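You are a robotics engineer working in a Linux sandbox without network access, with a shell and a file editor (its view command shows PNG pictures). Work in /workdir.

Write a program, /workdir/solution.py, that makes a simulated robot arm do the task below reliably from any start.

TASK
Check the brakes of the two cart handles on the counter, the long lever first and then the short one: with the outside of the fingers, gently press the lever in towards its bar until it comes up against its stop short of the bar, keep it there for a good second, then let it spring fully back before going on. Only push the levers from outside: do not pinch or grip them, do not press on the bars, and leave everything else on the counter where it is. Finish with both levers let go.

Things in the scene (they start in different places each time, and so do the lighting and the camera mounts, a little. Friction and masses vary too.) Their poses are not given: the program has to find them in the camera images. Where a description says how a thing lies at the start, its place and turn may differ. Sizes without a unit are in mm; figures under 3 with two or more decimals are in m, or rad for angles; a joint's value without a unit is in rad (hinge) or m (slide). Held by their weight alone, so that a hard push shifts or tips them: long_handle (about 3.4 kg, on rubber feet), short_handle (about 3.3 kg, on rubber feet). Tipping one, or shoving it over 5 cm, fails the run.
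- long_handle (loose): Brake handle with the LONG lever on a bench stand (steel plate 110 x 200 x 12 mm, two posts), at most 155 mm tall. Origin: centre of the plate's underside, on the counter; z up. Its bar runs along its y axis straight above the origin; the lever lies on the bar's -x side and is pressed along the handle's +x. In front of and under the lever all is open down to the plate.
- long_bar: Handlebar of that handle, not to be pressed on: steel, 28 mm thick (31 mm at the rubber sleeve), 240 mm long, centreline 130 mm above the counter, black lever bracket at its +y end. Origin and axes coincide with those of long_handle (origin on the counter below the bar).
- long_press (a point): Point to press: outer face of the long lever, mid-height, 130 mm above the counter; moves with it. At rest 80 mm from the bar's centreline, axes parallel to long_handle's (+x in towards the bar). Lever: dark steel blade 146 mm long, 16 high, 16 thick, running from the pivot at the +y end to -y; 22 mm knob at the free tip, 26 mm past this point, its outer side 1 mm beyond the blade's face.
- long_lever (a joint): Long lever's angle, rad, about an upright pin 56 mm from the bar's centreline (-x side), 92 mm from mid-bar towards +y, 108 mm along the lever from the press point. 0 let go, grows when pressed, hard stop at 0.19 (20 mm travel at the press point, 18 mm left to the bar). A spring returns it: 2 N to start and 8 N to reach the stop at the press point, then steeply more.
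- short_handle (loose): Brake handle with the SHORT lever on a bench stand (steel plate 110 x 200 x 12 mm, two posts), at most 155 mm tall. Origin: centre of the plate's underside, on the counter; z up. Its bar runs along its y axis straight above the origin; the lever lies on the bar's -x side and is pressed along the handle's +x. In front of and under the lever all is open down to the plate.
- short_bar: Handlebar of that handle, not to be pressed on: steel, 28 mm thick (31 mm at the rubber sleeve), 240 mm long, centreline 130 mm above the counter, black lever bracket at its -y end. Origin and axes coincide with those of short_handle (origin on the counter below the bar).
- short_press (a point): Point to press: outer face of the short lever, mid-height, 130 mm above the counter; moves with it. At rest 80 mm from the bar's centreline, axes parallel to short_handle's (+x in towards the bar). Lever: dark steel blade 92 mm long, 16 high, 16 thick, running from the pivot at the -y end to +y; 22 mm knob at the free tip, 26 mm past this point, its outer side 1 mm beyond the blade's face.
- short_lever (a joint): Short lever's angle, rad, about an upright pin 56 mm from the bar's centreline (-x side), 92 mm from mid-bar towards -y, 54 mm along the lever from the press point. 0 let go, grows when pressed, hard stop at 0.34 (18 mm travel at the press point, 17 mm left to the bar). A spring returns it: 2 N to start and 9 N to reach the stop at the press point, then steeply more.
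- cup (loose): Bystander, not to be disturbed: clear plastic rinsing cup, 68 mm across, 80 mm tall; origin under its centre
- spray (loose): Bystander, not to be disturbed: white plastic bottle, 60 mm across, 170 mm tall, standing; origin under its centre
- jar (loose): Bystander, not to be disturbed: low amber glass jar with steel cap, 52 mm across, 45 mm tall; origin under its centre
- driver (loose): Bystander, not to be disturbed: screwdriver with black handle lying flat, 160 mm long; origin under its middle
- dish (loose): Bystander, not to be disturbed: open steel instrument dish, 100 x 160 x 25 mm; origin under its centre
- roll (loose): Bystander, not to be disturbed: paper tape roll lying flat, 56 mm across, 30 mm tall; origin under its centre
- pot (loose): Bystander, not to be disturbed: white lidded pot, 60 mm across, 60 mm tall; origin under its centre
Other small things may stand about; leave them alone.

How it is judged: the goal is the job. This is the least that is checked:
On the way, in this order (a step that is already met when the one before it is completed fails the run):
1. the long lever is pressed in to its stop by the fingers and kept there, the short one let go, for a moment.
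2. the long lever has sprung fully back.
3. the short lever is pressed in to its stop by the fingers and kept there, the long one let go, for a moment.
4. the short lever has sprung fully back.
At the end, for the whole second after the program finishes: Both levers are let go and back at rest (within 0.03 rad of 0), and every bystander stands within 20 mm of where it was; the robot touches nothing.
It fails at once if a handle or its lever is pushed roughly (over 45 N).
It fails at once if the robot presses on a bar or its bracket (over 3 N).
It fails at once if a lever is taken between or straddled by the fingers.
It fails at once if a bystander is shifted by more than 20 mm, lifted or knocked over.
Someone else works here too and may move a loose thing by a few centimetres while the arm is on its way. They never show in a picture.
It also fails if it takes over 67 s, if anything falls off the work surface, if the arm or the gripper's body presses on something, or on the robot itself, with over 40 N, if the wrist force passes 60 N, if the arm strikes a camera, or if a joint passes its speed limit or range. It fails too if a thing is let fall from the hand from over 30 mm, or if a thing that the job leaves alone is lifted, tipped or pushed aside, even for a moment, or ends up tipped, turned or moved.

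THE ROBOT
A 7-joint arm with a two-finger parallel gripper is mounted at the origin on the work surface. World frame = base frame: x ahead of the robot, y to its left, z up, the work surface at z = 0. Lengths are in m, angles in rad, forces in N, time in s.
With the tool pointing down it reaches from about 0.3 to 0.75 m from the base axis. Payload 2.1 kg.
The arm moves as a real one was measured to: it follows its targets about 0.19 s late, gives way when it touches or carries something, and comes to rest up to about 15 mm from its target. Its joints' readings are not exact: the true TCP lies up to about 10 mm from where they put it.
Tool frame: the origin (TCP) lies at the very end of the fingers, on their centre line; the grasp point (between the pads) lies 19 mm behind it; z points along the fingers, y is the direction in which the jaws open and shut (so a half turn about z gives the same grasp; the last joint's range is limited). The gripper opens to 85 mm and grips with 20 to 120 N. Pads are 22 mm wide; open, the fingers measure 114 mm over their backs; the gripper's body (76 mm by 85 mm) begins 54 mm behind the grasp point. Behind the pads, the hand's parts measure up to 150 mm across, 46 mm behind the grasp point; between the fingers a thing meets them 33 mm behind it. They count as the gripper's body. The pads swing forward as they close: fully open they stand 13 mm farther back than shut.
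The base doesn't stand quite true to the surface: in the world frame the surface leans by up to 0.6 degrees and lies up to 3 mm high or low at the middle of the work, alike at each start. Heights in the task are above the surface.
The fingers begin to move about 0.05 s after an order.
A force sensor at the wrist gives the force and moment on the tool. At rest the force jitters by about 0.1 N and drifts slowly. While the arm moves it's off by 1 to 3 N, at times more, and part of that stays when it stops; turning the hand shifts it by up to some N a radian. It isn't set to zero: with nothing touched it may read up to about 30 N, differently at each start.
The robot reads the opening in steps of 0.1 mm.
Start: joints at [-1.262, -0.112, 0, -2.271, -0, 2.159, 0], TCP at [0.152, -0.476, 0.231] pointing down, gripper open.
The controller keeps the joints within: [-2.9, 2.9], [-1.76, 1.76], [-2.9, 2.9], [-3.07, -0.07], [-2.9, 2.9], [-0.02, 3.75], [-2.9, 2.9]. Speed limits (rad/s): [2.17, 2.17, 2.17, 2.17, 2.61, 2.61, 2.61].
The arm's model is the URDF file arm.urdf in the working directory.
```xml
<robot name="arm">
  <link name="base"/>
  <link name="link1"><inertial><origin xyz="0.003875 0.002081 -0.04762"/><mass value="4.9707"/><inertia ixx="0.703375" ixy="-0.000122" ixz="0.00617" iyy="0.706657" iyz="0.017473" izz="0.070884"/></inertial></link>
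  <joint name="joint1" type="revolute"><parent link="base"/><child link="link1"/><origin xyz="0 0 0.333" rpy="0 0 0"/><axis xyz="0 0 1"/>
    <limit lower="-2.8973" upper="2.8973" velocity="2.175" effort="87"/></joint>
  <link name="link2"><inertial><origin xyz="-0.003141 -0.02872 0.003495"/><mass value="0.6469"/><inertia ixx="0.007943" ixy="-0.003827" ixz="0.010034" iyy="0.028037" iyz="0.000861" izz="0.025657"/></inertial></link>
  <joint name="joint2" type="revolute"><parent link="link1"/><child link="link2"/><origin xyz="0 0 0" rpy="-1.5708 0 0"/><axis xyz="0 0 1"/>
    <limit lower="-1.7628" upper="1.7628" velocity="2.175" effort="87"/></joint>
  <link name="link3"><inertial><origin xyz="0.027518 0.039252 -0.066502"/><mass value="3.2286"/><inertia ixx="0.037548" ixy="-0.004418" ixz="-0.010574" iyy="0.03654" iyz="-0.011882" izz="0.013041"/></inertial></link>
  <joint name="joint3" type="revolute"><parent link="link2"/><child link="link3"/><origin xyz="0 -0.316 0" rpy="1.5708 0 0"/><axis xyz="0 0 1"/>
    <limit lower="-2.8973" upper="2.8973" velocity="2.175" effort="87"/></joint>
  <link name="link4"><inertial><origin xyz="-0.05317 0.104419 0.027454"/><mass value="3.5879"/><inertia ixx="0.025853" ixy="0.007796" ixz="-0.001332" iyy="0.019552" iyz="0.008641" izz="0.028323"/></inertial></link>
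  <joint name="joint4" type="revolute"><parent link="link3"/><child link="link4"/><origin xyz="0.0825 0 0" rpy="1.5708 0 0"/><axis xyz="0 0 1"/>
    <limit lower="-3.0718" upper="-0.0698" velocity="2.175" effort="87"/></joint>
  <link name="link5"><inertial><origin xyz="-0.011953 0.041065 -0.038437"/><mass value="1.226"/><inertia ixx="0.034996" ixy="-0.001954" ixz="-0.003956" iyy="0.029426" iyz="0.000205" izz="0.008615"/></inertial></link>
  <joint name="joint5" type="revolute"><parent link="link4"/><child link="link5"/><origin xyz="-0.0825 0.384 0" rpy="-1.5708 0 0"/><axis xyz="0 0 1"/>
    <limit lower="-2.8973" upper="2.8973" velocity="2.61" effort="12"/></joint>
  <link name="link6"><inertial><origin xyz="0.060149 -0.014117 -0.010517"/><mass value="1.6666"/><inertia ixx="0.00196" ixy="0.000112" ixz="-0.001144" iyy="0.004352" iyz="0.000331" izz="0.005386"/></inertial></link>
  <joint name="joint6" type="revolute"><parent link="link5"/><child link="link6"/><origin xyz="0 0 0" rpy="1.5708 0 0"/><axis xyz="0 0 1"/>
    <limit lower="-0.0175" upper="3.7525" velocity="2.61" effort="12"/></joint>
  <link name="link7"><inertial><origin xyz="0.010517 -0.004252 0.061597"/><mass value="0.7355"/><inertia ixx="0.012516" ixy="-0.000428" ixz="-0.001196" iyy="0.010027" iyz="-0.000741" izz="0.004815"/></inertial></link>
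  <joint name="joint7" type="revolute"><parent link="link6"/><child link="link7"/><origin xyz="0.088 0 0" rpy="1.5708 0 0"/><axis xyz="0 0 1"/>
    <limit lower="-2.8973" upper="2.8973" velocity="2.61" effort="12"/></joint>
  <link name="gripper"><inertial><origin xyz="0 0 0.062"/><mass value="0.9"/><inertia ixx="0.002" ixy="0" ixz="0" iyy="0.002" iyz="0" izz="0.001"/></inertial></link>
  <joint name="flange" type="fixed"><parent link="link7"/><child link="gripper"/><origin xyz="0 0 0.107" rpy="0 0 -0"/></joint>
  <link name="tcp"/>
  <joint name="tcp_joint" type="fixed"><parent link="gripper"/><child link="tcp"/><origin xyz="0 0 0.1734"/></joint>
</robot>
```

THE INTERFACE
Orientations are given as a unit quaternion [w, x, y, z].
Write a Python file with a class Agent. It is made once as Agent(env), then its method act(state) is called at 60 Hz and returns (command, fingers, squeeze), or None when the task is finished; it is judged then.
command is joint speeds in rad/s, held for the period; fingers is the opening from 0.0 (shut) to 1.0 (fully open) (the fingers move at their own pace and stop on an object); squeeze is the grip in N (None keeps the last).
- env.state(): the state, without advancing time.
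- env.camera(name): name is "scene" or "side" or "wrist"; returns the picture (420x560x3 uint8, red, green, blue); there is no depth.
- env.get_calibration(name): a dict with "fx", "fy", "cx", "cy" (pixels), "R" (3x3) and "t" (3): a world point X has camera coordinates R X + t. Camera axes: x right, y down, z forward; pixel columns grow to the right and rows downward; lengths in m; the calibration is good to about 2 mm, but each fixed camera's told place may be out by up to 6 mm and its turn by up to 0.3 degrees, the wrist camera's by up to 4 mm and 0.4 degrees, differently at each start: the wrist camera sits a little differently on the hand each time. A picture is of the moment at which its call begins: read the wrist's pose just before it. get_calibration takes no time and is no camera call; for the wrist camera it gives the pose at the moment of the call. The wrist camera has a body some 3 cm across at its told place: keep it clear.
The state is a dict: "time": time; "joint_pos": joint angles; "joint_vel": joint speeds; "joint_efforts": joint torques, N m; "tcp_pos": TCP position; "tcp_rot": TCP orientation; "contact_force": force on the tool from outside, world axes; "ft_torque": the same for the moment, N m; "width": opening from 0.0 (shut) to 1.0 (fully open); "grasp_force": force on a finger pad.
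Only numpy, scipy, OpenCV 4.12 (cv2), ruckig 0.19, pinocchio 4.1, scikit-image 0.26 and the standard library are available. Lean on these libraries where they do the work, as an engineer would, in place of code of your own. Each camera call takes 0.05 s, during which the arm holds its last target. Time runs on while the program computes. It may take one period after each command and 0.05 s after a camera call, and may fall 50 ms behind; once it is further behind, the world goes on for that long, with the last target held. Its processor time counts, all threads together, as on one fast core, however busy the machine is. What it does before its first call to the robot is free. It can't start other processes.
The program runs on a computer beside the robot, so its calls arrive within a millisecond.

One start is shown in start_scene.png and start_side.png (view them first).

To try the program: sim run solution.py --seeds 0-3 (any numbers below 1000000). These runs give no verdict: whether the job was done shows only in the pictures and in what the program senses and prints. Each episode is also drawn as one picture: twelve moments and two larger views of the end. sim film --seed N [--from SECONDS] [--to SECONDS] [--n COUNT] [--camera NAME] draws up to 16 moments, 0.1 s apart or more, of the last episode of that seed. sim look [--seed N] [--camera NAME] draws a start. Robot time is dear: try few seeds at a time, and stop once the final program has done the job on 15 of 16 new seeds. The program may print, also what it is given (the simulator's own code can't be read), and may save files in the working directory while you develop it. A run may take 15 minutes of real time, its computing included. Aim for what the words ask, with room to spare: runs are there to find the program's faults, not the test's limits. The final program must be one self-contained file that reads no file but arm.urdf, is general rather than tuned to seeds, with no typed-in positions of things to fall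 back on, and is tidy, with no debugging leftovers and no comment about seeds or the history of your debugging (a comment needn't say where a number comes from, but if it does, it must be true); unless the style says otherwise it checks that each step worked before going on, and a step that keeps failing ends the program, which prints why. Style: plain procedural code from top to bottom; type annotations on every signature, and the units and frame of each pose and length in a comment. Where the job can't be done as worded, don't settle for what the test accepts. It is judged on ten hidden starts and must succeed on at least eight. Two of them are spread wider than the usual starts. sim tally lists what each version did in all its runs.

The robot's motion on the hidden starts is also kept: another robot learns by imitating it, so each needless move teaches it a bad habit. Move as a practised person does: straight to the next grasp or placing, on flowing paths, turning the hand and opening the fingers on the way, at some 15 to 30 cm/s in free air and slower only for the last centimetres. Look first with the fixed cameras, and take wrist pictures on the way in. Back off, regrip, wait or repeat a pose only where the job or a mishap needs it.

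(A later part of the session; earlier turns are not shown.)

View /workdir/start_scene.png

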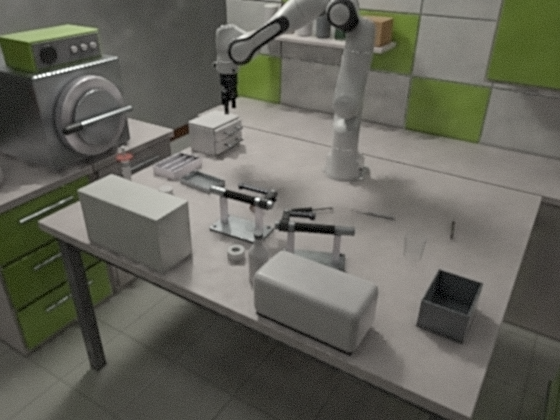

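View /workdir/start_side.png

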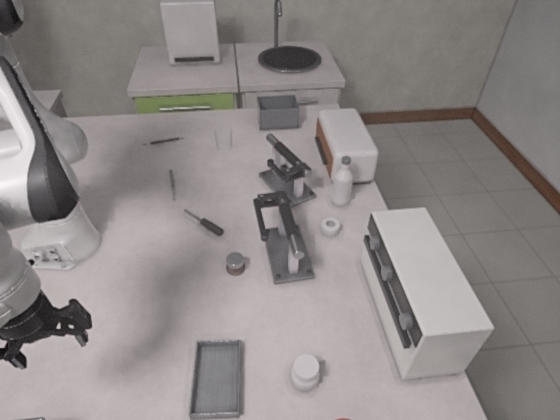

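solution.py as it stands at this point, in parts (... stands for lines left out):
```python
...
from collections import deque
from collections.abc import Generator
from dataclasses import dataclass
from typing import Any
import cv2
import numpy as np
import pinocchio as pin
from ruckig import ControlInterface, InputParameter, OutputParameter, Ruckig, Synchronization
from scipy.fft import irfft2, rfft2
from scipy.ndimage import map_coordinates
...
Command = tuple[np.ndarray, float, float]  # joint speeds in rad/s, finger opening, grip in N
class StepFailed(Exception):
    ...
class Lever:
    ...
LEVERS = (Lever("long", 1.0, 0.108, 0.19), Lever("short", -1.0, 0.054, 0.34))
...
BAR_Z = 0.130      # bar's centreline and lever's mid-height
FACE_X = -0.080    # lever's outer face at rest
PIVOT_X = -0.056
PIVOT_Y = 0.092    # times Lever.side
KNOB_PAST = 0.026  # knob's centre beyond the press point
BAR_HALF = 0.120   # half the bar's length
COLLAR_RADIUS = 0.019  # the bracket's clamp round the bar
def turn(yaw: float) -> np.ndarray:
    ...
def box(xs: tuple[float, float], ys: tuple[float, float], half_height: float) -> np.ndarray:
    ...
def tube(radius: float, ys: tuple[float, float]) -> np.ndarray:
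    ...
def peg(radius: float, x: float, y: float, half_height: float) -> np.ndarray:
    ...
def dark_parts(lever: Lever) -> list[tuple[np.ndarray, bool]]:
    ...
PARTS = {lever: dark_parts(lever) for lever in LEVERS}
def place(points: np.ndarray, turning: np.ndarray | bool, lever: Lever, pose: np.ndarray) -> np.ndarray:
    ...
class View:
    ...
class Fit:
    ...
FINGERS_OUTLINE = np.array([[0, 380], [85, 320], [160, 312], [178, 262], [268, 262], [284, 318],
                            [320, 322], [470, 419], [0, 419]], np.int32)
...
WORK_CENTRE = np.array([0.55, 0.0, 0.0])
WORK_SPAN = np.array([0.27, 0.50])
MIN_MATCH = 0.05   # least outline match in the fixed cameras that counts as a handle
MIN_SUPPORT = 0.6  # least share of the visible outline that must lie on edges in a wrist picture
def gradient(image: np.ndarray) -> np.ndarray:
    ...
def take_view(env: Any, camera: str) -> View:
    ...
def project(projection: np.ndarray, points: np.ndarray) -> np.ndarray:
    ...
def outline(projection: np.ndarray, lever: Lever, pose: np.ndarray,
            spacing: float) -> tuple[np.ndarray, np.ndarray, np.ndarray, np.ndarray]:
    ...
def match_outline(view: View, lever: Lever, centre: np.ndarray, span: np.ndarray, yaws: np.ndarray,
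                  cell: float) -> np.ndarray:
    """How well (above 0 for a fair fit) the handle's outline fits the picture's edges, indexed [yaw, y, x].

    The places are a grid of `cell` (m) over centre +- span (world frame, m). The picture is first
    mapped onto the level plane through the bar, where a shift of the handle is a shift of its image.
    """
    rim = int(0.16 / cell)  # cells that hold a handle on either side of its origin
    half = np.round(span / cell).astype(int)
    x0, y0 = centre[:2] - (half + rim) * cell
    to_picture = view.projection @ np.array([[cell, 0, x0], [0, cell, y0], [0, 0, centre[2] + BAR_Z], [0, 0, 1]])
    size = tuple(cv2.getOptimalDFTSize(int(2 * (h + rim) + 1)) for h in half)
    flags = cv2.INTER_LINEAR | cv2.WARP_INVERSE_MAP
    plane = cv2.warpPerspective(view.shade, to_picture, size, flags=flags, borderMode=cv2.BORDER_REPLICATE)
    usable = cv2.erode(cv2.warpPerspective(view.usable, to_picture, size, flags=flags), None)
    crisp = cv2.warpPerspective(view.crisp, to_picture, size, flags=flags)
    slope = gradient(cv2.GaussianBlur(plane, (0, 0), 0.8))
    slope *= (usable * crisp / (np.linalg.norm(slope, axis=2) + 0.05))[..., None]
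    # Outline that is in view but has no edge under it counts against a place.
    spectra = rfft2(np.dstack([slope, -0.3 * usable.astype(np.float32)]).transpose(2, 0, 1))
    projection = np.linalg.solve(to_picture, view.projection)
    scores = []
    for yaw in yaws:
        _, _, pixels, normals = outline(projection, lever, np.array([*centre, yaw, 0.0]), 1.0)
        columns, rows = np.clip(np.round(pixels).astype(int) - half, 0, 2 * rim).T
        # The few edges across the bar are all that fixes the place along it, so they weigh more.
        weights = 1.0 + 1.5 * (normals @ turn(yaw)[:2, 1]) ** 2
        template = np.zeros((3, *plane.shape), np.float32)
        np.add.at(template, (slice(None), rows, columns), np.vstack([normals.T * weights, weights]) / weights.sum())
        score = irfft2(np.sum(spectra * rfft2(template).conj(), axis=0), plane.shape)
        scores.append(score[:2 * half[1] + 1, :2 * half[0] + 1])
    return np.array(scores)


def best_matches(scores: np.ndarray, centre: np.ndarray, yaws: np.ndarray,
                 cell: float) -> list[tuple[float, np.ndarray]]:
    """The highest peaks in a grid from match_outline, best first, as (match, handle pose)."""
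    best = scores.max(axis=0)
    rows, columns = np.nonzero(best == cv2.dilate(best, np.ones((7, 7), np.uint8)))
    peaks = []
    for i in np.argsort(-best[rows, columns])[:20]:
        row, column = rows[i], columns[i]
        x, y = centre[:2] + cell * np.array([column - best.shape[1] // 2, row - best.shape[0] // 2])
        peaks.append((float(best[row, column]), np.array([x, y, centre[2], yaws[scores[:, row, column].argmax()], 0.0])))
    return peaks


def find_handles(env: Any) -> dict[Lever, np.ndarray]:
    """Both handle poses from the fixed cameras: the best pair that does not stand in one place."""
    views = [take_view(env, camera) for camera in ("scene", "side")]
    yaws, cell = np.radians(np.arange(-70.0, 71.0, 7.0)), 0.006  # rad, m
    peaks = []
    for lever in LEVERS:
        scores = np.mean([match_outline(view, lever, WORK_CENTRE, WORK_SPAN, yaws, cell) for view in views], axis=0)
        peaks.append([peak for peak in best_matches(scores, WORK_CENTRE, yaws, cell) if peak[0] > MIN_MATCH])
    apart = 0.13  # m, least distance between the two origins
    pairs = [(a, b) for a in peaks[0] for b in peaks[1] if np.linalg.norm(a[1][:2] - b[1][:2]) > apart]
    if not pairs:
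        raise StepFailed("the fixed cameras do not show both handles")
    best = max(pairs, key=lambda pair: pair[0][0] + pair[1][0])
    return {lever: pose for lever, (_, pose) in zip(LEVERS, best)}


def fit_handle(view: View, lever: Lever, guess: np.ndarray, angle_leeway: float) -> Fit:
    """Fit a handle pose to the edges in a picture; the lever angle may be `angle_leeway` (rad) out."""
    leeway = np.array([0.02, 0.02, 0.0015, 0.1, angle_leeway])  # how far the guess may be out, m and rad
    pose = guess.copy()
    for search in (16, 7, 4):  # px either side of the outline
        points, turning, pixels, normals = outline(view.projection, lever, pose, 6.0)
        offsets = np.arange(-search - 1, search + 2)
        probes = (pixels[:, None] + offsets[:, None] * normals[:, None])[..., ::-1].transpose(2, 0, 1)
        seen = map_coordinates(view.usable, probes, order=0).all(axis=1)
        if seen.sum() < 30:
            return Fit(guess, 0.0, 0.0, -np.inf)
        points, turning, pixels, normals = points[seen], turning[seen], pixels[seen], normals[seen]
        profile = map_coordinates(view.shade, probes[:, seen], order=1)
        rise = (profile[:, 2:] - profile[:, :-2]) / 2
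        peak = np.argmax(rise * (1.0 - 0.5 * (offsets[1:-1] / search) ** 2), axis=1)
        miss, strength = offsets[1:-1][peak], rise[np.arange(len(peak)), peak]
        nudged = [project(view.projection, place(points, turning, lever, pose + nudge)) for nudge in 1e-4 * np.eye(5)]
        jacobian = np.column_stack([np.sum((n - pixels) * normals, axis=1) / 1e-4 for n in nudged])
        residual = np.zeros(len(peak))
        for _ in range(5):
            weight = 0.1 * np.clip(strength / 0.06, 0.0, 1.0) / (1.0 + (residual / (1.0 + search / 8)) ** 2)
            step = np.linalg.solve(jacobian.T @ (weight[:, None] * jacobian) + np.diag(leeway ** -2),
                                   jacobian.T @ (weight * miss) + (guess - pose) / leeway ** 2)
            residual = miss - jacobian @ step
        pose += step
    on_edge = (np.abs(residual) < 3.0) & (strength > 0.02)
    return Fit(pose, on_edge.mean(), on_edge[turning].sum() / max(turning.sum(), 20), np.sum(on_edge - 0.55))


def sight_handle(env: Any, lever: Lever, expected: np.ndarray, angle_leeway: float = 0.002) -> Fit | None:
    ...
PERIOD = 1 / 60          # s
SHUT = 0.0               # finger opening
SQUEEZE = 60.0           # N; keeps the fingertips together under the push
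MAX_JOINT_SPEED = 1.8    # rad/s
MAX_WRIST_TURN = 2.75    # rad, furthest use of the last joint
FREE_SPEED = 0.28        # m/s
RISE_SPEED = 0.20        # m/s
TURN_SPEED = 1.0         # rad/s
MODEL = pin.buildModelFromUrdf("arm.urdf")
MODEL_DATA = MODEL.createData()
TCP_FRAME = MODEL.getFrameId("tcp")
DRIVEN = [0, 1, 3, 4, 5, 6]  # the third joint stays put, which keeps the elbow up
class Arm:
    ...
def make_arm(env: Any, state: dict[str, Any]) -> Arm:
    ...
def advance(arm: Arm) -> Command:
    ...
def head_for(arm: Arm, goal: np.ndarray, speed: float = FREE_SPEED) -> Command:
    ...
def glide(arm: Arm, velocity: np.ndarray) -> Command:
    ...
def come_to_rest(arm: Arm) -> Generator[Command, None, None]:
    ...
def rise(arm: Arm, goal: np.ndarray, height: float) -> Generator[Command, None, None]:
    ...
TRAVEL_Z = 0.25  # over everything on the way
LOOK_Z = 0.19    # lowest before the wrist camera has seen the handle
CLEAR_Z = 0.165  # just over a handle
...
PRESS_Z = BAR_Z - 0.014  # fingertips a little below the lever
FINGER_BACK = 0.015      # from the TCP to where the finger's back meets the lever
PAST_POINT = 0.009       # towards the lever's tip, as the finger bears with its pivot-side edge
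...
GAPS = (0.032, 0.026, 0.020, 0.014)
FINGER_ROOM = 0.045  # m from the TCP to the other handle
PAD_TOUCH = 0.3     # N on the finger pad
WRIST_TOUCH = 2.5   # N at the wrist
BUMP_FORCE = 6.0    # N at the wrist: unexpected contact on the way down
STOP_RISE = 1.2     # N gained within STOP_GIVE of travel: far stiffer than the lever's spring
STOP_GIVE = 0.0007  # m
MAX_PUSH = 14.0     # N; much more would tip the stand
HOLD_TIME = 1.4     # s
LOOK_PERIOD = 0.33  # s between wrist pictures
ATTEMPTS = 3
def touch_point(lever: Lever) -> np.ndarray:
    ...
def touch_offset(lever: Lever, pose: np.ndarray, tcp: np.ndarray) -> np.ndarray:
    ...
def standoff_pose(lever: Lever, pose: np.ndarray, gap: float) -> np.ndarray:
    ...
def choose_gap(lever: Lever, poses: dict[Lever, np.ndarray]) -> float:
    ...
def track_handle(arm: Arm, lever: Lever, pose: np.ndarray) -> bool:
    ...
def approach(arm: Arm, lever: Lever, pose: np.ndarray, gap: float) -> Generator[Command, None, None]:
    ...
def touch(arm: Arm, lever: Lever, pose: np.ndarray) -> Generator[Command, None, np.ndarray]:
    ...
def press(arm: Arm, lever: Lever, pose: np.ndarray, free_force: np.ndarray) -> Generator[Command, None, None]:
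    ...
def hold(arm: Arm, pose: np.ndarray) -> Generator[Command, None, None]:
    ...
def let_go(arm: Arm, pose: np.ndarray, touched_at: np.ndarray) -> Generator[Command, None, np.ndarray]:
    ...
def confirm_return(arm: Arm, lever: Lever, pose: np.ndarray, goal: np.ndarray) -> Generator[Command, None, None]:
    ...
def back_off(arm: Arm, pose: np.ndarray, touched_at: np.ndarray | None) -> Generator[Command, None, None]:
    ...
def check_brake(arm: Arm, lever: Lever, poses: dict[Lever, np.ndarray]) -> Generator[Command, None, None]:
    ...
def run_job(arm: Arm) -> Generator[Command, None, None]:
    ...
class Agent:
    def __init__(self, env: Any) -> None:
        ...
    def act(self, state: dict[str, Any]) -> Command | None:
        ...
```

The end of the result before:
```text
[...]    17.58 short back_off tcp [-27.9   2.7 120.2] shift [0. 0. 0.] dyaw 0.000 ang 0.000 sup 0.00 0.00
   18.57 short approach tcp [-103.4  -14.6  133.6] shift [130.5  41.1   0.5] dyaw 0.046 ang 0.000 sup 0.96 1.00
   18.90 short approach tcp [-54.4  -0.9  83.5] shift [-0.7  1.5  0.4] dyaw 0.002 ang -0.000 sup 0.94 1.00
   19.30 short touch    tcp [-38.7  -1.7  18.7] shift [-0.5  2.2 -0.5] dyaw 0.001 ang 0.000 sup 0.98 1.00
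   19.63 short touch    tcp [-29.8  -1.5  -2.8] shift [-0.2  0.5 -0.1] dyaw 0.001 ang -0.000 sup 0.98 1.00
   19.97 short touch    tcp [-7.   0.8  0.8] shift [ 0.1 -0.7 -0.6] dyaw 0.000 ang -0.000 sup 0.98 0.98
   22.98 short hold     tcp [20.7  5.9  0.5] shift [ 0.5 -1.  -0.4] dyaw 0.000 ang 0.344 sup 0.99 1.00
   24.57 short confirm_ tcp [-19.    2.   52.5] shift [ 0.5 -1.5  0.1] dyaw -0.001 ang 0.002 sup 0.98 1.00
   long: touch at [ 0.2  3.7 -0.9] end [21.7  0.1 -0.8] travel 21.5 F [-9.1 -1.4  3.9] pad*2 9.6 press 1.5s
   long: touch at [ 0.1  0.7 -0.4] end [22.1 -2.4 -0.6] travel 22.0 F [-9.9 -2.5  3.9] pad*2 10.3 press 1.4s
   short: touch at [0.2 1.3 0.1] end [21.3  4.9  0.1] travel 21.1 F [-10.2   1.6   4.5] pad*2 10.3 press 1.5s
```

```bash
cd /workdir; python - <<'E'
s=open('solution.py').read()
a="        template = np.zeros((3, *plane.shape), np.float32)\n"
i=s.split('\n')[223]; print(i)
s=s.replace("""        scores = np.mean([match_outline(view, lever, WORK_CENTRE, WORK_SPAN, yaws, cell) for view in views], axis=0)""","""        scores = np.mean([match_outline(v, lever, WORK_CENTRE, WORK_SPAN, yaws, cell) for v in views], axis=0)""")
s=s.replace("""        nudged = [project(view.projection, place(points, turning, lever, pose + nudge)) for nudge in 1e-4 * np.eye(5)]""","""        nudged = [project(view.projection, place(points, turning, lever, pose + d)) for d in 1e-4 * np.eye(5)]""")
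s=s.replace("""        peaks.append((float(best[row, column]), np.array([x, y, centre[2], yaws[scores[:, row, column].argmax()], 0.0])))""","""        yaw = yaws[scores[:, row, column].argmax()]
        peaks.append((float(best[row, column]), np.array([x, y, centre[2], yaw, 0.0])))""")
open('solution.py','w').write(s)
E
cat solution.py; sim run solution.py --seeds 2000-2007 | grep -v -e printed -e drawn
```

```text
        peaks.append((float(best[row, column]), np.array([x, y, centre[2], yaws[scores[:, row, column].argmax()], 0.0])))
"""Brake check of two cart handles: press each lever to its stop, hold it, let it spring back.

The fixed cameras find both handles, and the wrist camera tracks each one until it is touched. The
lever is pushed with the back of one finger of the shut hand until the stop is felt. Each step is a
generator that yields one command per control period; run_job strings them together.

Units are m, rad, N and s. The world frame is the robot's base frame. A handle's frame has its
origin on the counter under the middle of the bar, y along the bar and x from lever to bar.
  handle pose: [x, y, z, yaw, lever angle]; origin and yaw in the world frame
  hand pose:   [x, y, z, yaw]; TCP and heading of the tool's x axis in the world frame, tool down
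"""
from collections import deque
from collections.abc import Generator
from dataclasses import dataclass
from typing import Any

import cv2
import numpy as np
import pinocchio as pin
from ruckig import ControlInterface, InputParameter, OutputParameter, Ruckig, Synchronization
from scipy.fft import irfft2, rfft2
from scipy.ndimage import map_coordinates

cv2.setNumThreads(1)

Command = tuple[np.ndarray, float, float]  # joint speeds in rad/s, finger opening, grip in N


class StepFailed(Exception):
    """A step cannot be done; the message says why."""


# ---------------------------------------------------------------- the handles

@dataclass(frozen=True)
class Lever:
    name: str
    side: float    # +1 if the pivot is at the bar's +y end, -1 if at its -y end
    reach: float   # m along the lever from the pivot to the press point
    stop: float    # rad, lever angle at the stop


LEVERS = (Lever("long", 1.0, 0.108, 0.19), Lever("short", -1.0, 0.054, 0.34))

# Handle frame, m.
BAR_Z = 0.130      # bar's centreline and lever's mid-height
FACE_X = -0.080    # lever's outer face at rest
PIVOT_X = -0.056
PIVOT_Y = 0.092    # times Lever.side
KNOB_PAST = 0.026  # knob's centre beyond the press point
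BAR_HALF = 0.120   # half the bar's length
COLLAR_RADIUS = 0.019  # the bracket's clamp round the bar


def turn(yaw: float) -> np.ndarray:
    """Rotation matrix for yaw (rad) about z."""
    c, s = np.cos(yaw), np.sin(yaw)
    return np.array([[c, -s, 0.0], [s, c, 0.0], [0.0, 0.0, 1.0]])


def box(xs: tuple[float, float], ys: tuple[float, float], half_height: float) -> np.ndarray:
    """Corners of a box at the bar's height (handle frame, m)."""
    return np.array([[x, y, BAR_Z + z] for x in xs for y in ys for z in (-half_height, half_height)])


def tube(radius: float, ys: tuple[float, float]) -> np.ndarray:
    """Rim points of a cylinder around the bar (handle frame, m)."""
    angles = np.linspace(0.0, 2 * np.pi, 24, endpoint=False)
    return np.array([[radius * np.cos(a), y, BAR_Z + radius * np.sin(a)] for y in ys for a in angles])


def peg(radius: float, x: float, y: float, half_height: float) -> np.ndarray:
    """Rim points of an upright cylinder at the bar's height (handle frame, m)."""
    angles = np.linspace(0.0, 2 * np.pi, 16, endpoint=False)
    return np.array([[x + radius * np.cos(a), y + radius * np.sin(a), BAR_Z + z]
                     for z in (-half_height, half_height) for a in angles])


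def dark_parts(lever: Lever) -> list[tuple[np.ndarray, bool]]:
    """A handle's dark convex parts: corners (handle frame, m), and whether they turn with the lever."""
    knob_y = PIVOT_Y - lever.reach - KNOB_PAST
    sleeve = tube(0.0155, (-0.060, 0.060))
    collar = tube(COLLAR_RADIUS, (0.0785, 0.107))
    bracket = box((-0.067, -0.012), (0.081, 0.103), 0.015)
    blade = np.vstack([box((FACE_X, FACE_X + 0.015), (knob_y, 0.098), 0.005),  # with rounded edges
                       box((FACE_X + 0.003, FACE_X + 0.012), (knob_y, 0.098), 0.008)])
    knob = peg(0.0105, FACE_X + 0.0095, knob_y, 0.0095)
    mirror = np.array([1.0, lever.side, 1.0])
    return [(sleeve * mirror, False), (collar * mirror, False), (bracket * mirror, False),
            (blade * mirror, True), (knob * mirror, True)]


PARTS = {lever: dark_parts(lever) for lever in LEVERS}


def place(points: np.ndarray, turning: np.ndarray | bool, lever: Lever, pose: np.ndarray) -> np.ndarray:
    """Handle-frame points (m) in the world frame, those marked as turning swung with the lever."""
    pivot = np.array([PIVOT_X, lever.side * PIVOT_Y, 0.0])
    swung = (points - pivot) @ turn(lever.side * pose[4]).T + pivot
    return np.where(np.reshape(turning, (-1, 1)), swung, points) @ turn(pose[3]).T + pose[:3]


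# ---------------------------------------------------------------- vision

@dataclass
class View:
    projection: np.ndarray  # 3x4, world frame (m) to pixels
    shade: np.ndarray       # log brightness
    crisp: np.ndarray       # 1 near a sharp edge, less on soft ones such as a shadow's
    usable: np.ndarray      # 1 where the picture shows the scene, else 0


@dataclass
class Fit:
    pose: np.ndarray      # handle pose
    support: float        # share of the visible outline that lies on an edge
    lever_support: float  # the same for the lever alone
    evidence: float       # outline points on an edge, less a toll for every visible point


# Wrist picture, px: the region that the shut fingers may cover.
FINGERS_OUTLINE = np.array([[0, 380], [85, 320], [160, 312], [178, 262], [268, 262], [284, 318],
                            [320, 322], [470, 419], [0, 419]], np.int32)
# World frame, m: the part of the counter that the arm can work on, as centre and half sizes.
WORK_CENTRE = np.array([0.55, 0.0, 0.0])
WORK_SPAN = np.array([0.27, 0.50])
MIN_MATCH = 0.05   # least outline match in the fixed cameras that counts as a handle
MIN_SUPPORT = 0.6  # least share of the visible outline that must lie on edges in a wrist picture


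def gradient(image: np.ndarray) -> np.ndarray:
    """Change per pixel to the right and downward, indexed [row, column, axis]."""
    return np.dstack([cv2.Sobel(image, cv2.CV_32F, *axis, scale=1 / 8) for axis in ((1, 0), (0, 1))])


def take_view(env: Any, camera: str) -> View:
    """Take a picture with the named camera."""
    c = env.get_calibration(camera)
    picture = env.camera(camera)
    lens = np.array([[c["fx"], 0.0, c["cx"]], [0.0, c["fy"], c["cy"]], [0.0, 0.0, 1.0]])
    grey = cv2.cvtColor(picture, cv2.COLOR_RGB2GRAY).astype(np.float32)
    usable = np.ones(grey.shape, np.uint8)
    if camera == "wrist":
        cv2.fillPoly(usable, [FINGERS_OUTLINE], 0)
    shade = np.log(cv2.GaussianBlur(grey, (0, 0), 1.0) + 15.0)
    steepness = cv2.dilate(np.linalg.norm(gradient(shade), axis=2), np.ones((15, 15), np.uint8))
    return View(lens @ np.column_stack([c["R"], c["t"]]), shade, np.minimum(steepness / 0.05, 1.0), usable)


def project(projection: np.ndarray, points: np.ndarray) -> np.ndarray:
    """Pixels of world points (m)."""
    rays = points @ projection[:, :3].T + projection[:, 3]
    return rays[:, :2] / rays[:, 2:]


def outline(projection: np.ndarray, lever: Lever, pose: np.ndarray,
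            spacing: float) -> tuple[np.ndarray, np.ndarray, np.ndarray, np.ndarray]:
    """Silhouette of the dark parts, sampled every `spacing` px.

    Returns points (handle frame, m), whether each turns with the lever, pixels and outward normals.
    """
    hulls, samples = [], []
    for corners, turning in PARTS[lever]:
        pixels = project(projection, place(corners, turning, lever, pose))
        order = cv2.convexHull(pixels.astype(np.float32), returnPoints=False)[:, 0]
        order = np.append(order, order[0])
        sides = np.diff(pixels[order], axis=0)
        lengths = np.linalg.norm(sides, axis=1) + 1e-9
        normals = np.column_stack([sides[:, 1], -sides[:, 0]]) / lengths[:, None]
        ends = np.append(0.0, np.cumsum(lengths))
        along = np.arange(spacing / 2, ends[-1], spacing)
        points = np.column_stack([np.interp(along, ends, axis) for axis in corners[order].T])
        hulls.append((normals, np.sum(normals * pixels[order[:-1]], axis=1)))
        samples.append((points, np.full(len(points), turning), normals[np.searchsorted(ends, along) - 1]))
    points, turning, normals = (np.concatenate(column) for column in zip(*samples))
    pixels = project(projection, place(points, turning, lever, pose))
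    free = ~np.any([np.all((pixels + 1.5 * normals) @ n.T < offset, axis=1) for n, offset in hulls], axis=0)
    return points[free], turning[free], pixels[free], normals[free]


def match_outline(view: View, lever: Lever, centre: np.ndarray, span: np.ndarray, yaws: np.ndarray,
                  cell: float) -> np.ndarray:
    """How well (above 0 for a fair fit) the handle's outline fits the picture's edges, indexed [yaw, y, x].

    The places are a grid of `cell` (m) over centre +- span (world frame, m). The picture is first
    mapped onto the level plane through the bar, where a shift of the handle is a shift of its image.
    """
    rim = int(0.16 / cell)  # cells that hold a handle on either side of its origin
    half = np.round(span / cell).astype(int)
    x0, y0 = centre[:2] - (half + rim) * cell
    to_picture = view.projection @ np.array([[cell, 0, x0], [0, cell, y0], [0, 0, centre[2] + BAR_Z], [0, 0, 1]])
    size = tuple(cv2.getOptimalDFTSize(int(2 * (h + rim) + 1)) for h in half)
    flags = cv2.INTER_LINEAR | cv2.WARP_INVERSE_MAP
    plane = cv2.warpPerspective(view.shade, to_picture, size, flags=flags, borderMode=cv2.BORDER_REPLICATE)
    usable = cv2.erode(cv2.warpPerspective(view.usable, to_picture, size, flags=flags), None)
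    crisp = cv2.warpPerspective(view.crisp, to_picture, size, flags=flags)
    slope = gradient(cv2.GaussianBlur(plane, (0, 0), 0.8))
    slope *= (usable * crisp / (np.linalg.norm(slope, axis=2) + 0.05))[..., None]
    # Outline that is in view but has no edge under it counts against a place.
    spectra = rfft2(np.dstack([slope, -0.3 * usable.astype(np.float32)]).transpose(2, 0, 1))
    projection = np.linalg.solve(to_picture, view.projection)
    scores = []
    for yaw in yaws:
        _, _, pixels, normals = outline(projection, lever, np.array([*centre, yaw, 0.0]), 1.0)
        columns, rows = np.clip(np.round(pixels).astype(int) - half, 0, 2 * rim).T
        # The few edges across the bar are all that fixes the place along it, so they weigh more.
        weights = 1.0 + 1.5 * (normals @ turn(yaw)[:2, 1]) ** 2
        template = np.zeros((3, *plane.shape), np.float32)
        np.add.at(template, (slice(None), rows, columns), np.vstack([normals.T * weights, weights]) / weights.sum())
        score = irfft2(np.sum(spectra * rfft2(template).conj(), axis=0), plane.shape)
        scores.append(score[:2 * half[1] + 1, :2 * half[0] + 1])
    return np.array(scores)


def best_matches(scores: np.ndarray, centre: np.ndarray, yaws: np.ndarray,
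                 cell: float) -> list[tuple[float, np.ndarray]]:
    """The highest peaks in a grid from match_outline, best first, as (match, handle pose)."""
    best = scores.max(axis=0)
    rows, columns = np.nonzero(best == cv2.dilate(best, np.ones((7, 7), np.uint8)))
    peaks = []
    for i in np.argsort(-best[rows, columns])[:20]:
        row, column = rows[i], columns[i]
        x, y = centre[:2] + cell * np.array([column - best.shape[1] // 2, row - best.shape[0] // 2])
        yaw = yaws[scores[:, row, column].argmax()]
        peaks.append((float(best[row, column]), np.array([x, y, centre[2], yaw, 0.0])))
    return peaks


def find_handles(env: Any) -> dict[Lever, np.ndarray]:
    """Both handle poses from the fixed cameras: the best pair that does not stand in one place."""
    views = [take_view(env, camera) for camera in ("scene", "side")]
    yaws, cell = np.radians(np.arange(-70.0, 71.0, 7.0)), 0.006  # rad, m
    peaks = []
    for lever in LEVERS:
        scores = np.mean([match_outline(v, lever, WORK_CENTRE, WORK_SPAN, yaws, cell) for v in views], axis=0)
        peaks.append([peak for peak in best_matches(scores, WORK_CENTRE, yaws, cell) if peak[0] > MIN_MATCH])
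    apart = 0.13  # m, least distance between the two origins
    pairs = [(a, b) for a in peaks[0] for b in peaks[1] if np.linalg.norm(a[1][:2] - b[1][:2]) > apart]
    if not pairs:
        raise StepFailed("the fixed cameras do not show both handles")
    best = max(pairs, key=lambda pair: pair[0][0] + pair[1][0])
    return {lever: pose for lever, (_, pose) in zip(LEVERS, best)}


def fit_handle(view: View, lever: Lever, guess: np.ndarray, angle_leeway: float) -> Fit:
    """Fit a handle pose to the edges in a picture; the lever angle may be `angle_leeway` (rad) out."""
    leeway = np.array([0.02, 0.02, 0.0015, 0.1, angle_leeway])  # how far the guess may be out, m and rad
    pose = guess.copy()
    for search in (16, 7, 4):  # px either side of the outline
        points, turning, pixels, normals = outline(view.projection, lever, pose, 6.0)
        offsets = np.arange(-search - 1, search + 2)
        probes = (pixels[:, None] + offsets[:, None] * normals[:, None])[..., ::-1].transpose(2, 0, 1)
        seen = map_coordinates(view.usable, probes, order=0).all(axis=1)
        if seen.sum() < 30:
            return Fit(guess, 0.0, 0.0, -np.inf)
        points, turning, pixels, normals = points[seen], turning[seen], pixels[seen], normals[seen]
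        profile = map_coordinates(view.shade, probes[:, seen], order=1)
        rise = (profile[:, 2:] - profile[:, :-2]) / 2
        peak = np.argmax(rise * (1.0 - 0.5 * (offsets[1:-1] / search) ** 2), axis=1)
        miss, strength = offsets[1:-1][peak], rise[np.arange(len(peak)), peak]
        nudged = [project(view.projection, place(points, turning, lever, pose + d)) for d in 1e-4 * np.eye(5)]
        jacobian = np.column_stack([np.sum((n - pixels) * normals, axis=1) / 1e-4 for n in nudged])
        residual = np.zeros(len(peak))
        for _ in range(5):
            weight = 0.1 * np.clip(strength / 0.06, 0.0, 1.0) / (1.0 + (residual / (1.0 + search / 8)) ** 2)
            step = np.linalg.solve(jacobian.T @ (weight[:, None] * jacobian) + np.diag(leeway ** -2),
                                   jacobian.T @ (weight * miss) + (guess - pose) / leeway ** 2)
            residual = miss - jacobian @ step
        pose += step
    on_edge = (np.abs(residual) < 3.0) & (strength > 0.02)
    return Fit(pose, on_edge.mean(), on_edge[turning].sum() / max(turning.sum(), 20), np.sum(on_edge - 0.55))


def sight_handle(env: Any, lever: Lever, expected: np.ndarray, angle_leeway: float = 0.002) -> Fit | None:
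    """The handle in a wrist picture, within some cm of the expected pose; None if it is not seen."""
    view = take_view(env, "wrist")
    yaws, cell = expected[3] + np.radians(np.arange(-15.0, 16.0, 5.0)), 0.003  # rad, m
    scores = match_outline(view, lever, expected[:3], np.array([0.06, 0.06]), yaws, cell)
    # With little of the handle in view the best match can mislead, so the rivals are fitted as well.
    peaks = best_matches(scores, expected[:3], yaws, cell)[:2]
< truncated lines 282-360 >
...* 4
    arm.plan.target_velocity = [*velocity, 0.0]
    return advance(arm)


def come_to_rest(arm: Arm) -> Generator[Command, None, None]:
    """Brake the hand smoothly to a standstill."""
    while np.abs(arm.plan.current_velocity).max() > 1e-4:
        yield glide(arm, np.zeros(3))


def rise(arm: Arm, goal: np.ndarray, height: float) -> Generator[Command, None, None]:
    """Head for a hand pose until the TCP is above `height` (world frame, m)."""
    deadline = arm.state["time"] + 3.0
    while arm.state["tcp_pos"][2] < height and arm.state["time"] < deadline:
        yield head_for(arm, goal)


# ---------------------------------------------------------------- the job

# TCP heights, world frame, m.
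TRAVEL_Z = 0.25  # over everything on the way
LOOK_Z = 0.19    # lowest before the wrist camera has seen the handle
CLEAR_Z = 0.165  # just over a handle
# Where the TCP goes, handle frame, m.
PRESS_Z = BAR_Z - 0.014  # fingertips a little below the lever
FINGER_BACK = 0.015      # from the TCP to where the finger's back meets the lever
PAST_POINT = 0.009       # towards the lever's tip, as the finger bears with its pivot-side edge
# Gaps from finger to lever on the way down, m; a wide one leaves room for the handle to be moved meanwhile.
GAPS = (0.032, 0.026, 0.020, 0.014)
FINGER_ROOM = 0.045  # m from the TCP to the other handle

PAD_TOUCH = 0.3     # N on the finger pad
WRIST_TOUCH = 2.5   # N at the wrist
BUMP_FORCE = 6.0    # N at the wrist: unexpected contact on the way down
STOP_RISE = 1.2     # N gained within STOP_GIVE of travel: far stiffer than the lever's spring
STOP_GIVE = 0.0007  # m
MAX_PUSH = 14.0     # N; much more would tip the stand
HOLD_TIME = 1.4     # s
LOOK_PERIOD = 0.33  # s between wrist pictures
ATTEMPTS = 3


def touch_point(lever: Lever) -> np.ndarray:
    """TCP position with the finger's back just on the lever at rest (handle frame, m)."""
    return np.array([FACE_X - FINGER_BACK, lever.side * (PIVOT_Y - lever.reach - PAST_POINT), PRESS_Z])


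def touch_offset(lever: Lever, pose: np.ndarray, tcp: np.ndarray) -> np.ndarray:
    """A TCP position (world frame, m) relative to the touch point (handle axes, m); x is the depth pressed."""
    return turn(pose[3]).T @ (tcp - pose[:3]) - touch_point(lever)


def standoff_pose(lever: Lever, pose: np.ndarray, gap: float) -> np.ndarray:
    """Hand pose `gap` (m) before the lever, a finger's back square to it as far as the last joint allows."""
    position = turn(pose[3]) @ (touch_point(lever) - [gap, 0.0, 0.0]) + pose[:3]
    yaw = max(pose[3] - np.pi / 2, np.arctan2(position[1], position[0]) - MAX_WRIST_TURN)
    return np.append(position, yaw)


def choose_gap(lever: Lever, poses: dict[Lever, np.ndarray]) -> float:
    """The widest of GAPS (m) that keeps the fingers clear of the other handle."""
    other = next(pose for owner, pose in poses.items() if owner != lever)
    for gap in GAPS:
        x, y, _ = turn(other[3]).T @ (standoff_pose(lever, poses[lever], gap)[:3] - other[:3])
        if np.hypot(max(FACE_X - x, x - COLLAR_RADIUS, 0.0), max(abs(y) - BAR_HALF, 0.0)) > FINGER_ROOM:
            break
    return gap


def track_handle(arm: Arm, lever: Lever, pose: np.ndarray) -> bool:
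    """Correct the handle `pose` in place from a wrist picture; False if the handle is not seen."""
    fit = sight_handle(arm.env, lever, pose)
    if fit is not None:
        pose[:4] = fit.pose[:4]
    return fit is not None


def approach(arm: Arm, lever: Lever, pose: np.ndarray, gap: float) -> Generator[Command, None, None]:
    """Swing over and down to `gap` (m) before the lever, tracking the handle `pose` on the way in."""
    deadline, next_look = arm.state["time"] + 8.0, 0.0
    seen, looks = False, 0
    aim = np.append(arm.plan.current_position[:2], [TRAVEL_Z, arm.plan.current_position[3]])
    free_force = arm.force
    while arm.state["time"] < deadline:
        tcp, hand = arm.state["tcp_pos"], np.array(arm.plan.current_position)
        in_view = np.linalg.norm(touch_offset(lever, pose, tcp)[:2] + [gap, 0.0]) < 0.07  # m
        if in_view and arm.state["time"] >= next_look:
            next_look, looks = arm.state["time"] + LOOK_PERIOD, looks + 1
            seen |= track_handle(arm, lever, pose)
            if not seen and looks > 4:
                raise StepFailed("the wrist camera does not show the handle")
        if tcp[2] > CLEAR_Z:
            free_force = arm.force
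        elif np.linalg.norm(arm.force - free_force) > BUMP_FORCE:
            raise StepFailed("the fingers met something on the way down")

        # The hand sinks as the distance left (m) shrinks. Below the handles' tops it moves
        # sideways only while it is in front of the lever.
        goal = standoff_pose(lever, pose, gap)
        distance = np.linalg.norm(goal[:2] - hand[:2])
        in_front = distance < 0.06 and touch_offset(lever, pose, hand[:3])[0] < -0.002
        height = np.interp(distance, [0.015, 0.035, 0.09], [goal[2], CLEAR_Z + 0.01, TRAVEL_Z])
        if in_front:
            height = max(min(height, aim[2]), goal[2])
        if in_front or hand[2] > CLEAR_Z:
            aim = goal.copy()
        aim[2] = height if seen else max(height, LOOK_Z)
        if seen and in_front and hand[2] < goal[2] + 0.015:
            return
        yield head_for(arm, aim)
    raise StepFailed("the hand did not get to the lever")


def touch(arm: Arm, lever: Lever, pose: np.ndarray) -> Generator[Command, None, np.ndarray]:
    """Glide in until the finger meets the lever, still tracking the handle `pose`.

    Returns the wrist force just before the touch (N, world axes).
    """
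    deadline, next_look = arm.state["time"] + 5.0, arm.state["time"] + LOOK_PERIOD / 2
    free_force = arm.force
    while arm.state["grasp_force"] < PAD_TOUCH and (free_force - arm.force) @ turn(pose[3])[:, 0] < WRIST_TOUCH:
        if arm.state["time"] >= next_look:
            next_look = arm.state["time"] + LOOK_PERIOD
            track_handle(arm, lever, pose)
        depth, aside, _ = touch_offset(lever, pose, arm.state["tcp_pos"])  # handle axes, m
        if depth > 0.014 or arm.state["time"] > deadline:
            raise StepFailed("the finger missed the lever")
        if depth < -0.008:
            free_force = free_force + 0.15 * (arm.force - free_force)
        speed = np.interp(depth, [-0.024, -0.010], [0.07, 0.035])  # m/s
        # Close to the lever and off the mark, lining up comes before going on.
        speed *= np.interp(abs(aside) + 0.7 * min(depth, 0.0), [0.004, 0.012], [1.0, 0.0])
        above = arm.plan.current_position[2] - pose[2] - PRESS_Z  # m
        yield glide(arm, turn(pose[3]) @ [speed, np.clip(-2.2 * aside, -0.06, 0.06), -6.0 * above])
    return free_force


def press(arm: Arm, lever: Lever, pose: np.ndarray, free_force: np.ndarray) -> Generator[Command, None, None]:
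    """Push the touched lever in until it stops: the force climbs while the finger no longer advances."""
    start = arm.state["tcp_pos"]  # world frame, m
    if abs(touch_offset(lever, pose, start)[0]) > 0.008:  # met early or late: the handle may have been moved
        track_handle(arm, lever, pose)
    if np.abs(touch_offset(lever, pose, start)).max() > 0.016:
        raise StepFailed("the finger did not meet the lever at its press point")
    inward = turn(pose[3])[:, 0]
    stroke = lever.reach * np.sin(lever.stop)  # m at the press point
    deadline = arm.state["time"] + 6.0
    trace: deque[tuple[float, float]] = deque(maxlen=45)  # recent (travel in m, push in N)
    while True:
        travel, push = (arm.state["tcp_pos"] - start) @ inward, (free_force - arm.force) @ inward
        trace.append((travel, push))
        if travel > 0.7 * stroke and push - min(p for t, p in trace if t > travel - STOP_GIVE) > STOP_RISE:
            return
        if push > MAX_PUSH:
            raise StepFailed(f"the push reached {push:.0f} N before the stop was felt")
        if travel > stroke + 0.012 or arm.state["time"] > deadline:
            raise StepFailed("no stop was felt")
        yield glide(arm, inward * np.interp(push, [4.0, 7.5], [0.035, 0.013]))  # slower (m/s) as the push (N) grows


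def hold(arm: Arm, pose: np.ndarray) -> Generator[Command, None, None]:
    """Keep the lever against its stop, checking that neither finger nor force gives way."""
    inward = turn(pose[3])[:, 0]
    tcp, force, until = arm.state["tcp_pos"], arm.force, arm.state["time"] + HOLD_TIME
    while arm.state["time"] < until:
        if abs((arm.state["tcp_pos"] - tcp) @ inward) > 0.003 or (arm.force - force) @ inward > 2.0:
            raise StepFailed("the lever did not stay at its stop")
        yield glide(arm, np.zeros(3))


def let_go(arm: Arm, pose: np.ndarray, touched_at: np.ndarray) -> Generator[Command, None, np.ndarray]:
    """Ease back from the handle past the TCP position `touched_at` (world frame, m) and start to rise.

    Returns the hand pose it is rising to.
    """
    inward, goal = turn(pose[3])[:, 0], np.array(arm.plan.current_position)
    goal[:3] -= inward * ((goal[:3] - touched_at) @ inward + 0.024)  # m behind the touch
    deadline = arm.state["time"] + 2.0
    while (arm.state["tcp_pos"] - touched_at) @ inward > 0.0 and arm.state["time"] < deadline:
        yield head_for(arm, goal, 0.09)
    goal[2] = TRAVEL_Z
    yield from rise(arm, goal, CLEAR_Z)
    return goal


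def confirm_return(arm: Arm, lever: Lever, pose: np.ndarray, goal: np.ndarray) -> Generator[Command, None, None]:
    """Check on the way up to hand pose `goal` that the lever has sprung fully back."""
    for _ in range(6):
        fit = sight_handle(arm.env, lever, pose, angle_leeway=0.1)
        if fit is not None and fit.lever_support > 0.4 and abs(fit.pose[4]) < 0.03:
            return
        for _ in range(15):
            yield head_for(arm, goal)
    raise StepFailed(f"the {lever.name} lever was not seen to spring back")


def back_off(arm: Arm, pose: np.ndarray, touched_at: np.ndarray | None) -> Generator[Command, None, None]:
    """After a mishap, leave the lever if it was touched at `touched_at` (world frame, m) and stop well above it."""
    goal = np.array(arm.plan.current_position)
    if touched_at is not None:
        goal = yield from let_go(arm, pose, touched_at)
    goal[2] = TRAVEL_Z
    yield from rise(arm, goal, TRAVEL_Z - 0.015)
    yield from come_to_rest(arm)


def check_brake(arm: Arm, lever: Lever, poses: dict[Lever, np.ndarray]) -> Generator[Command, None, None]:
    """Press, hold and release one lever, backing off and trying again after a mishap."""
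    pose = poses[lever]
    for attempt in range(1, ATTEMPTS + 1):
        touched_at = None  # TCP position, world frame, m
        try:
            yield from approach(arm, lever, pose, choose_gap(lever, poses))
            free_force = yield from touch(arm, lever, pose)
            touched_at = arm.state["tcp_pos"]
            yield from press(arm, lever, pose, free_force)
            yield from hold(arm, pose)
        except StepFailed as mishap:
            print(f"{lever.name} lever, attempt {attempt}: {mishap}")
            yield from back_off(arm, pose, touched_at)
            if not track_handle(arm, lever, pose):
                pose[:] = find_handles(arm.env)[lever]
        else:
            goal = yield from let_go(arm, pose, touched_at)
            yield from confirm_return(arm, lever, pose, goal)
            print(f"{lever.name} lever: pressed to its stop, held, and sprung back")
            return
    raise StepFailed(f"the {lever.name} lever could not be checked in {ATTEMPTS} attempts")


def run_job(arm: Arm) -> Generator[Command, None, None]:
    """The whole job, one command per period."""
    try:
        poses = find_handles(arm.env)
        for lever in LEVERS:
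            yield from check_brake(arm, lever, poses)
    except StepFailed as failure:
        print(f"stopped: {failure}")
    yield from come_to_rest(arm)


class Agent:
    def __init__(self, env: Any) -> None:
        self.arm = make_arm(env, env.state())
        self.job = run_job(self.arm)

    def act(self, state: dict[str, Any]) -> Command | None:
        self.arm.state = state
        self.arm.force = self.arm.force + 0.3 * (state["contact_force"] - self.arm.force)
        return next(self.job, None)
seed 2000: ran (17.0 s, 0.08 s of it while the program computed)
  peaks (forces smoothed over 0.04 s; joint_speed as a share of its limit): {'wrist_N': 11.0, 'joint_speed': 0.3}; upsets: ['long_handle was moved 18 mm at 2.2 s']
    long lever: pressed to its stop, held, and sprung back
    short lever: pressed to its stop, held, and sprung back
seed 2001: ran (18.07 s, 0.07 s of it while the program computed)
  peaks (forces smoothed over 0.04 s; joint_speed as a share of its limit): {'wrist_N': 12.27, 'joint_speed': 0.28}
    long lever: pressed to its stop, held, and sprung back
    short lever: pressed to its stop, held, and sprung back
seed 2002: ran (16.92 s, 0.07 s of it while the program computed)
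  peaks (forces smoothed over 0.04 s; joint_speed as a share of its limit): {'wrist_N': 10.73, 'joint_speed': 0.44}
    long lever: pressed to its stop, held, and sprung back
    short lever: pressed to its stop, held, and sprung back
seed 2003: ran (17.69 s, 0.07 s of it while the program computed)
  peaks (forces smoothed over 0.04 s; joint_speed as a share of its limit): {'wrist_N': 11.27, 'joint_speed': 0.35}
    long lever: pressed to its stop, held, and sprung back
    short lever: pressed to its stop, held, and sprung back
seed 2004: ran (16.75 s, 0.05 s of it while the program computed)
  peaks (forces smoothed over 0.04 s; joint_speed as a share of its limit): {'wrist_N': 11.3, 'joint_speed': 0.31}; upsets: ['long_handle was moved 35 mm at 1.5 s']
    long lever: pressed to its stop, held, and sprung back
    short lever: pressed to its stop, held, and sprung back
seed 2005: ran (17.83 s, 0.07 s of it while the program computed)
  peaks (forces smoothed over 0.04 s; joint_speed as a share of its limit): {'wrist_N': 11.91, 'joint_speed': 0.36}; upsets: ['long_handle was moved 27 mm at 3.6 s']
    long lever: pressed to its stop, held, and sprung back
    short lever: pressed to its stop, held, and sprung back
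seed 2006: ran (19.07 s, 0.09 s of it while the program computed)
  peaks (forces smoothed over 0.04 s; joint_speed as a share of its limit): {'wrist_N': 12.66, 'joint_speed': 0.35}; upsets: ['long_handle was moved 24 mm at 3.7 s']
    long lever: pressed to its stop, held, and sprung back
    short lever: pressed to its stop, held, and sprung back
seed 2007: ran (17.08 s, 0.07 s of it while the program computed)
  peaks (forces smoothed over 0.04 s; joint_speed as a share of its limit): {'wrist_N': 11.65, 'joint_speed': 0.36}; upsets: ['long_handle was moved 34 mm at 1.8 s']
    long lever: pressed to its stop, held, and sprung back
    short lever: pressed to its stop, held, and sprung back
8 run
```

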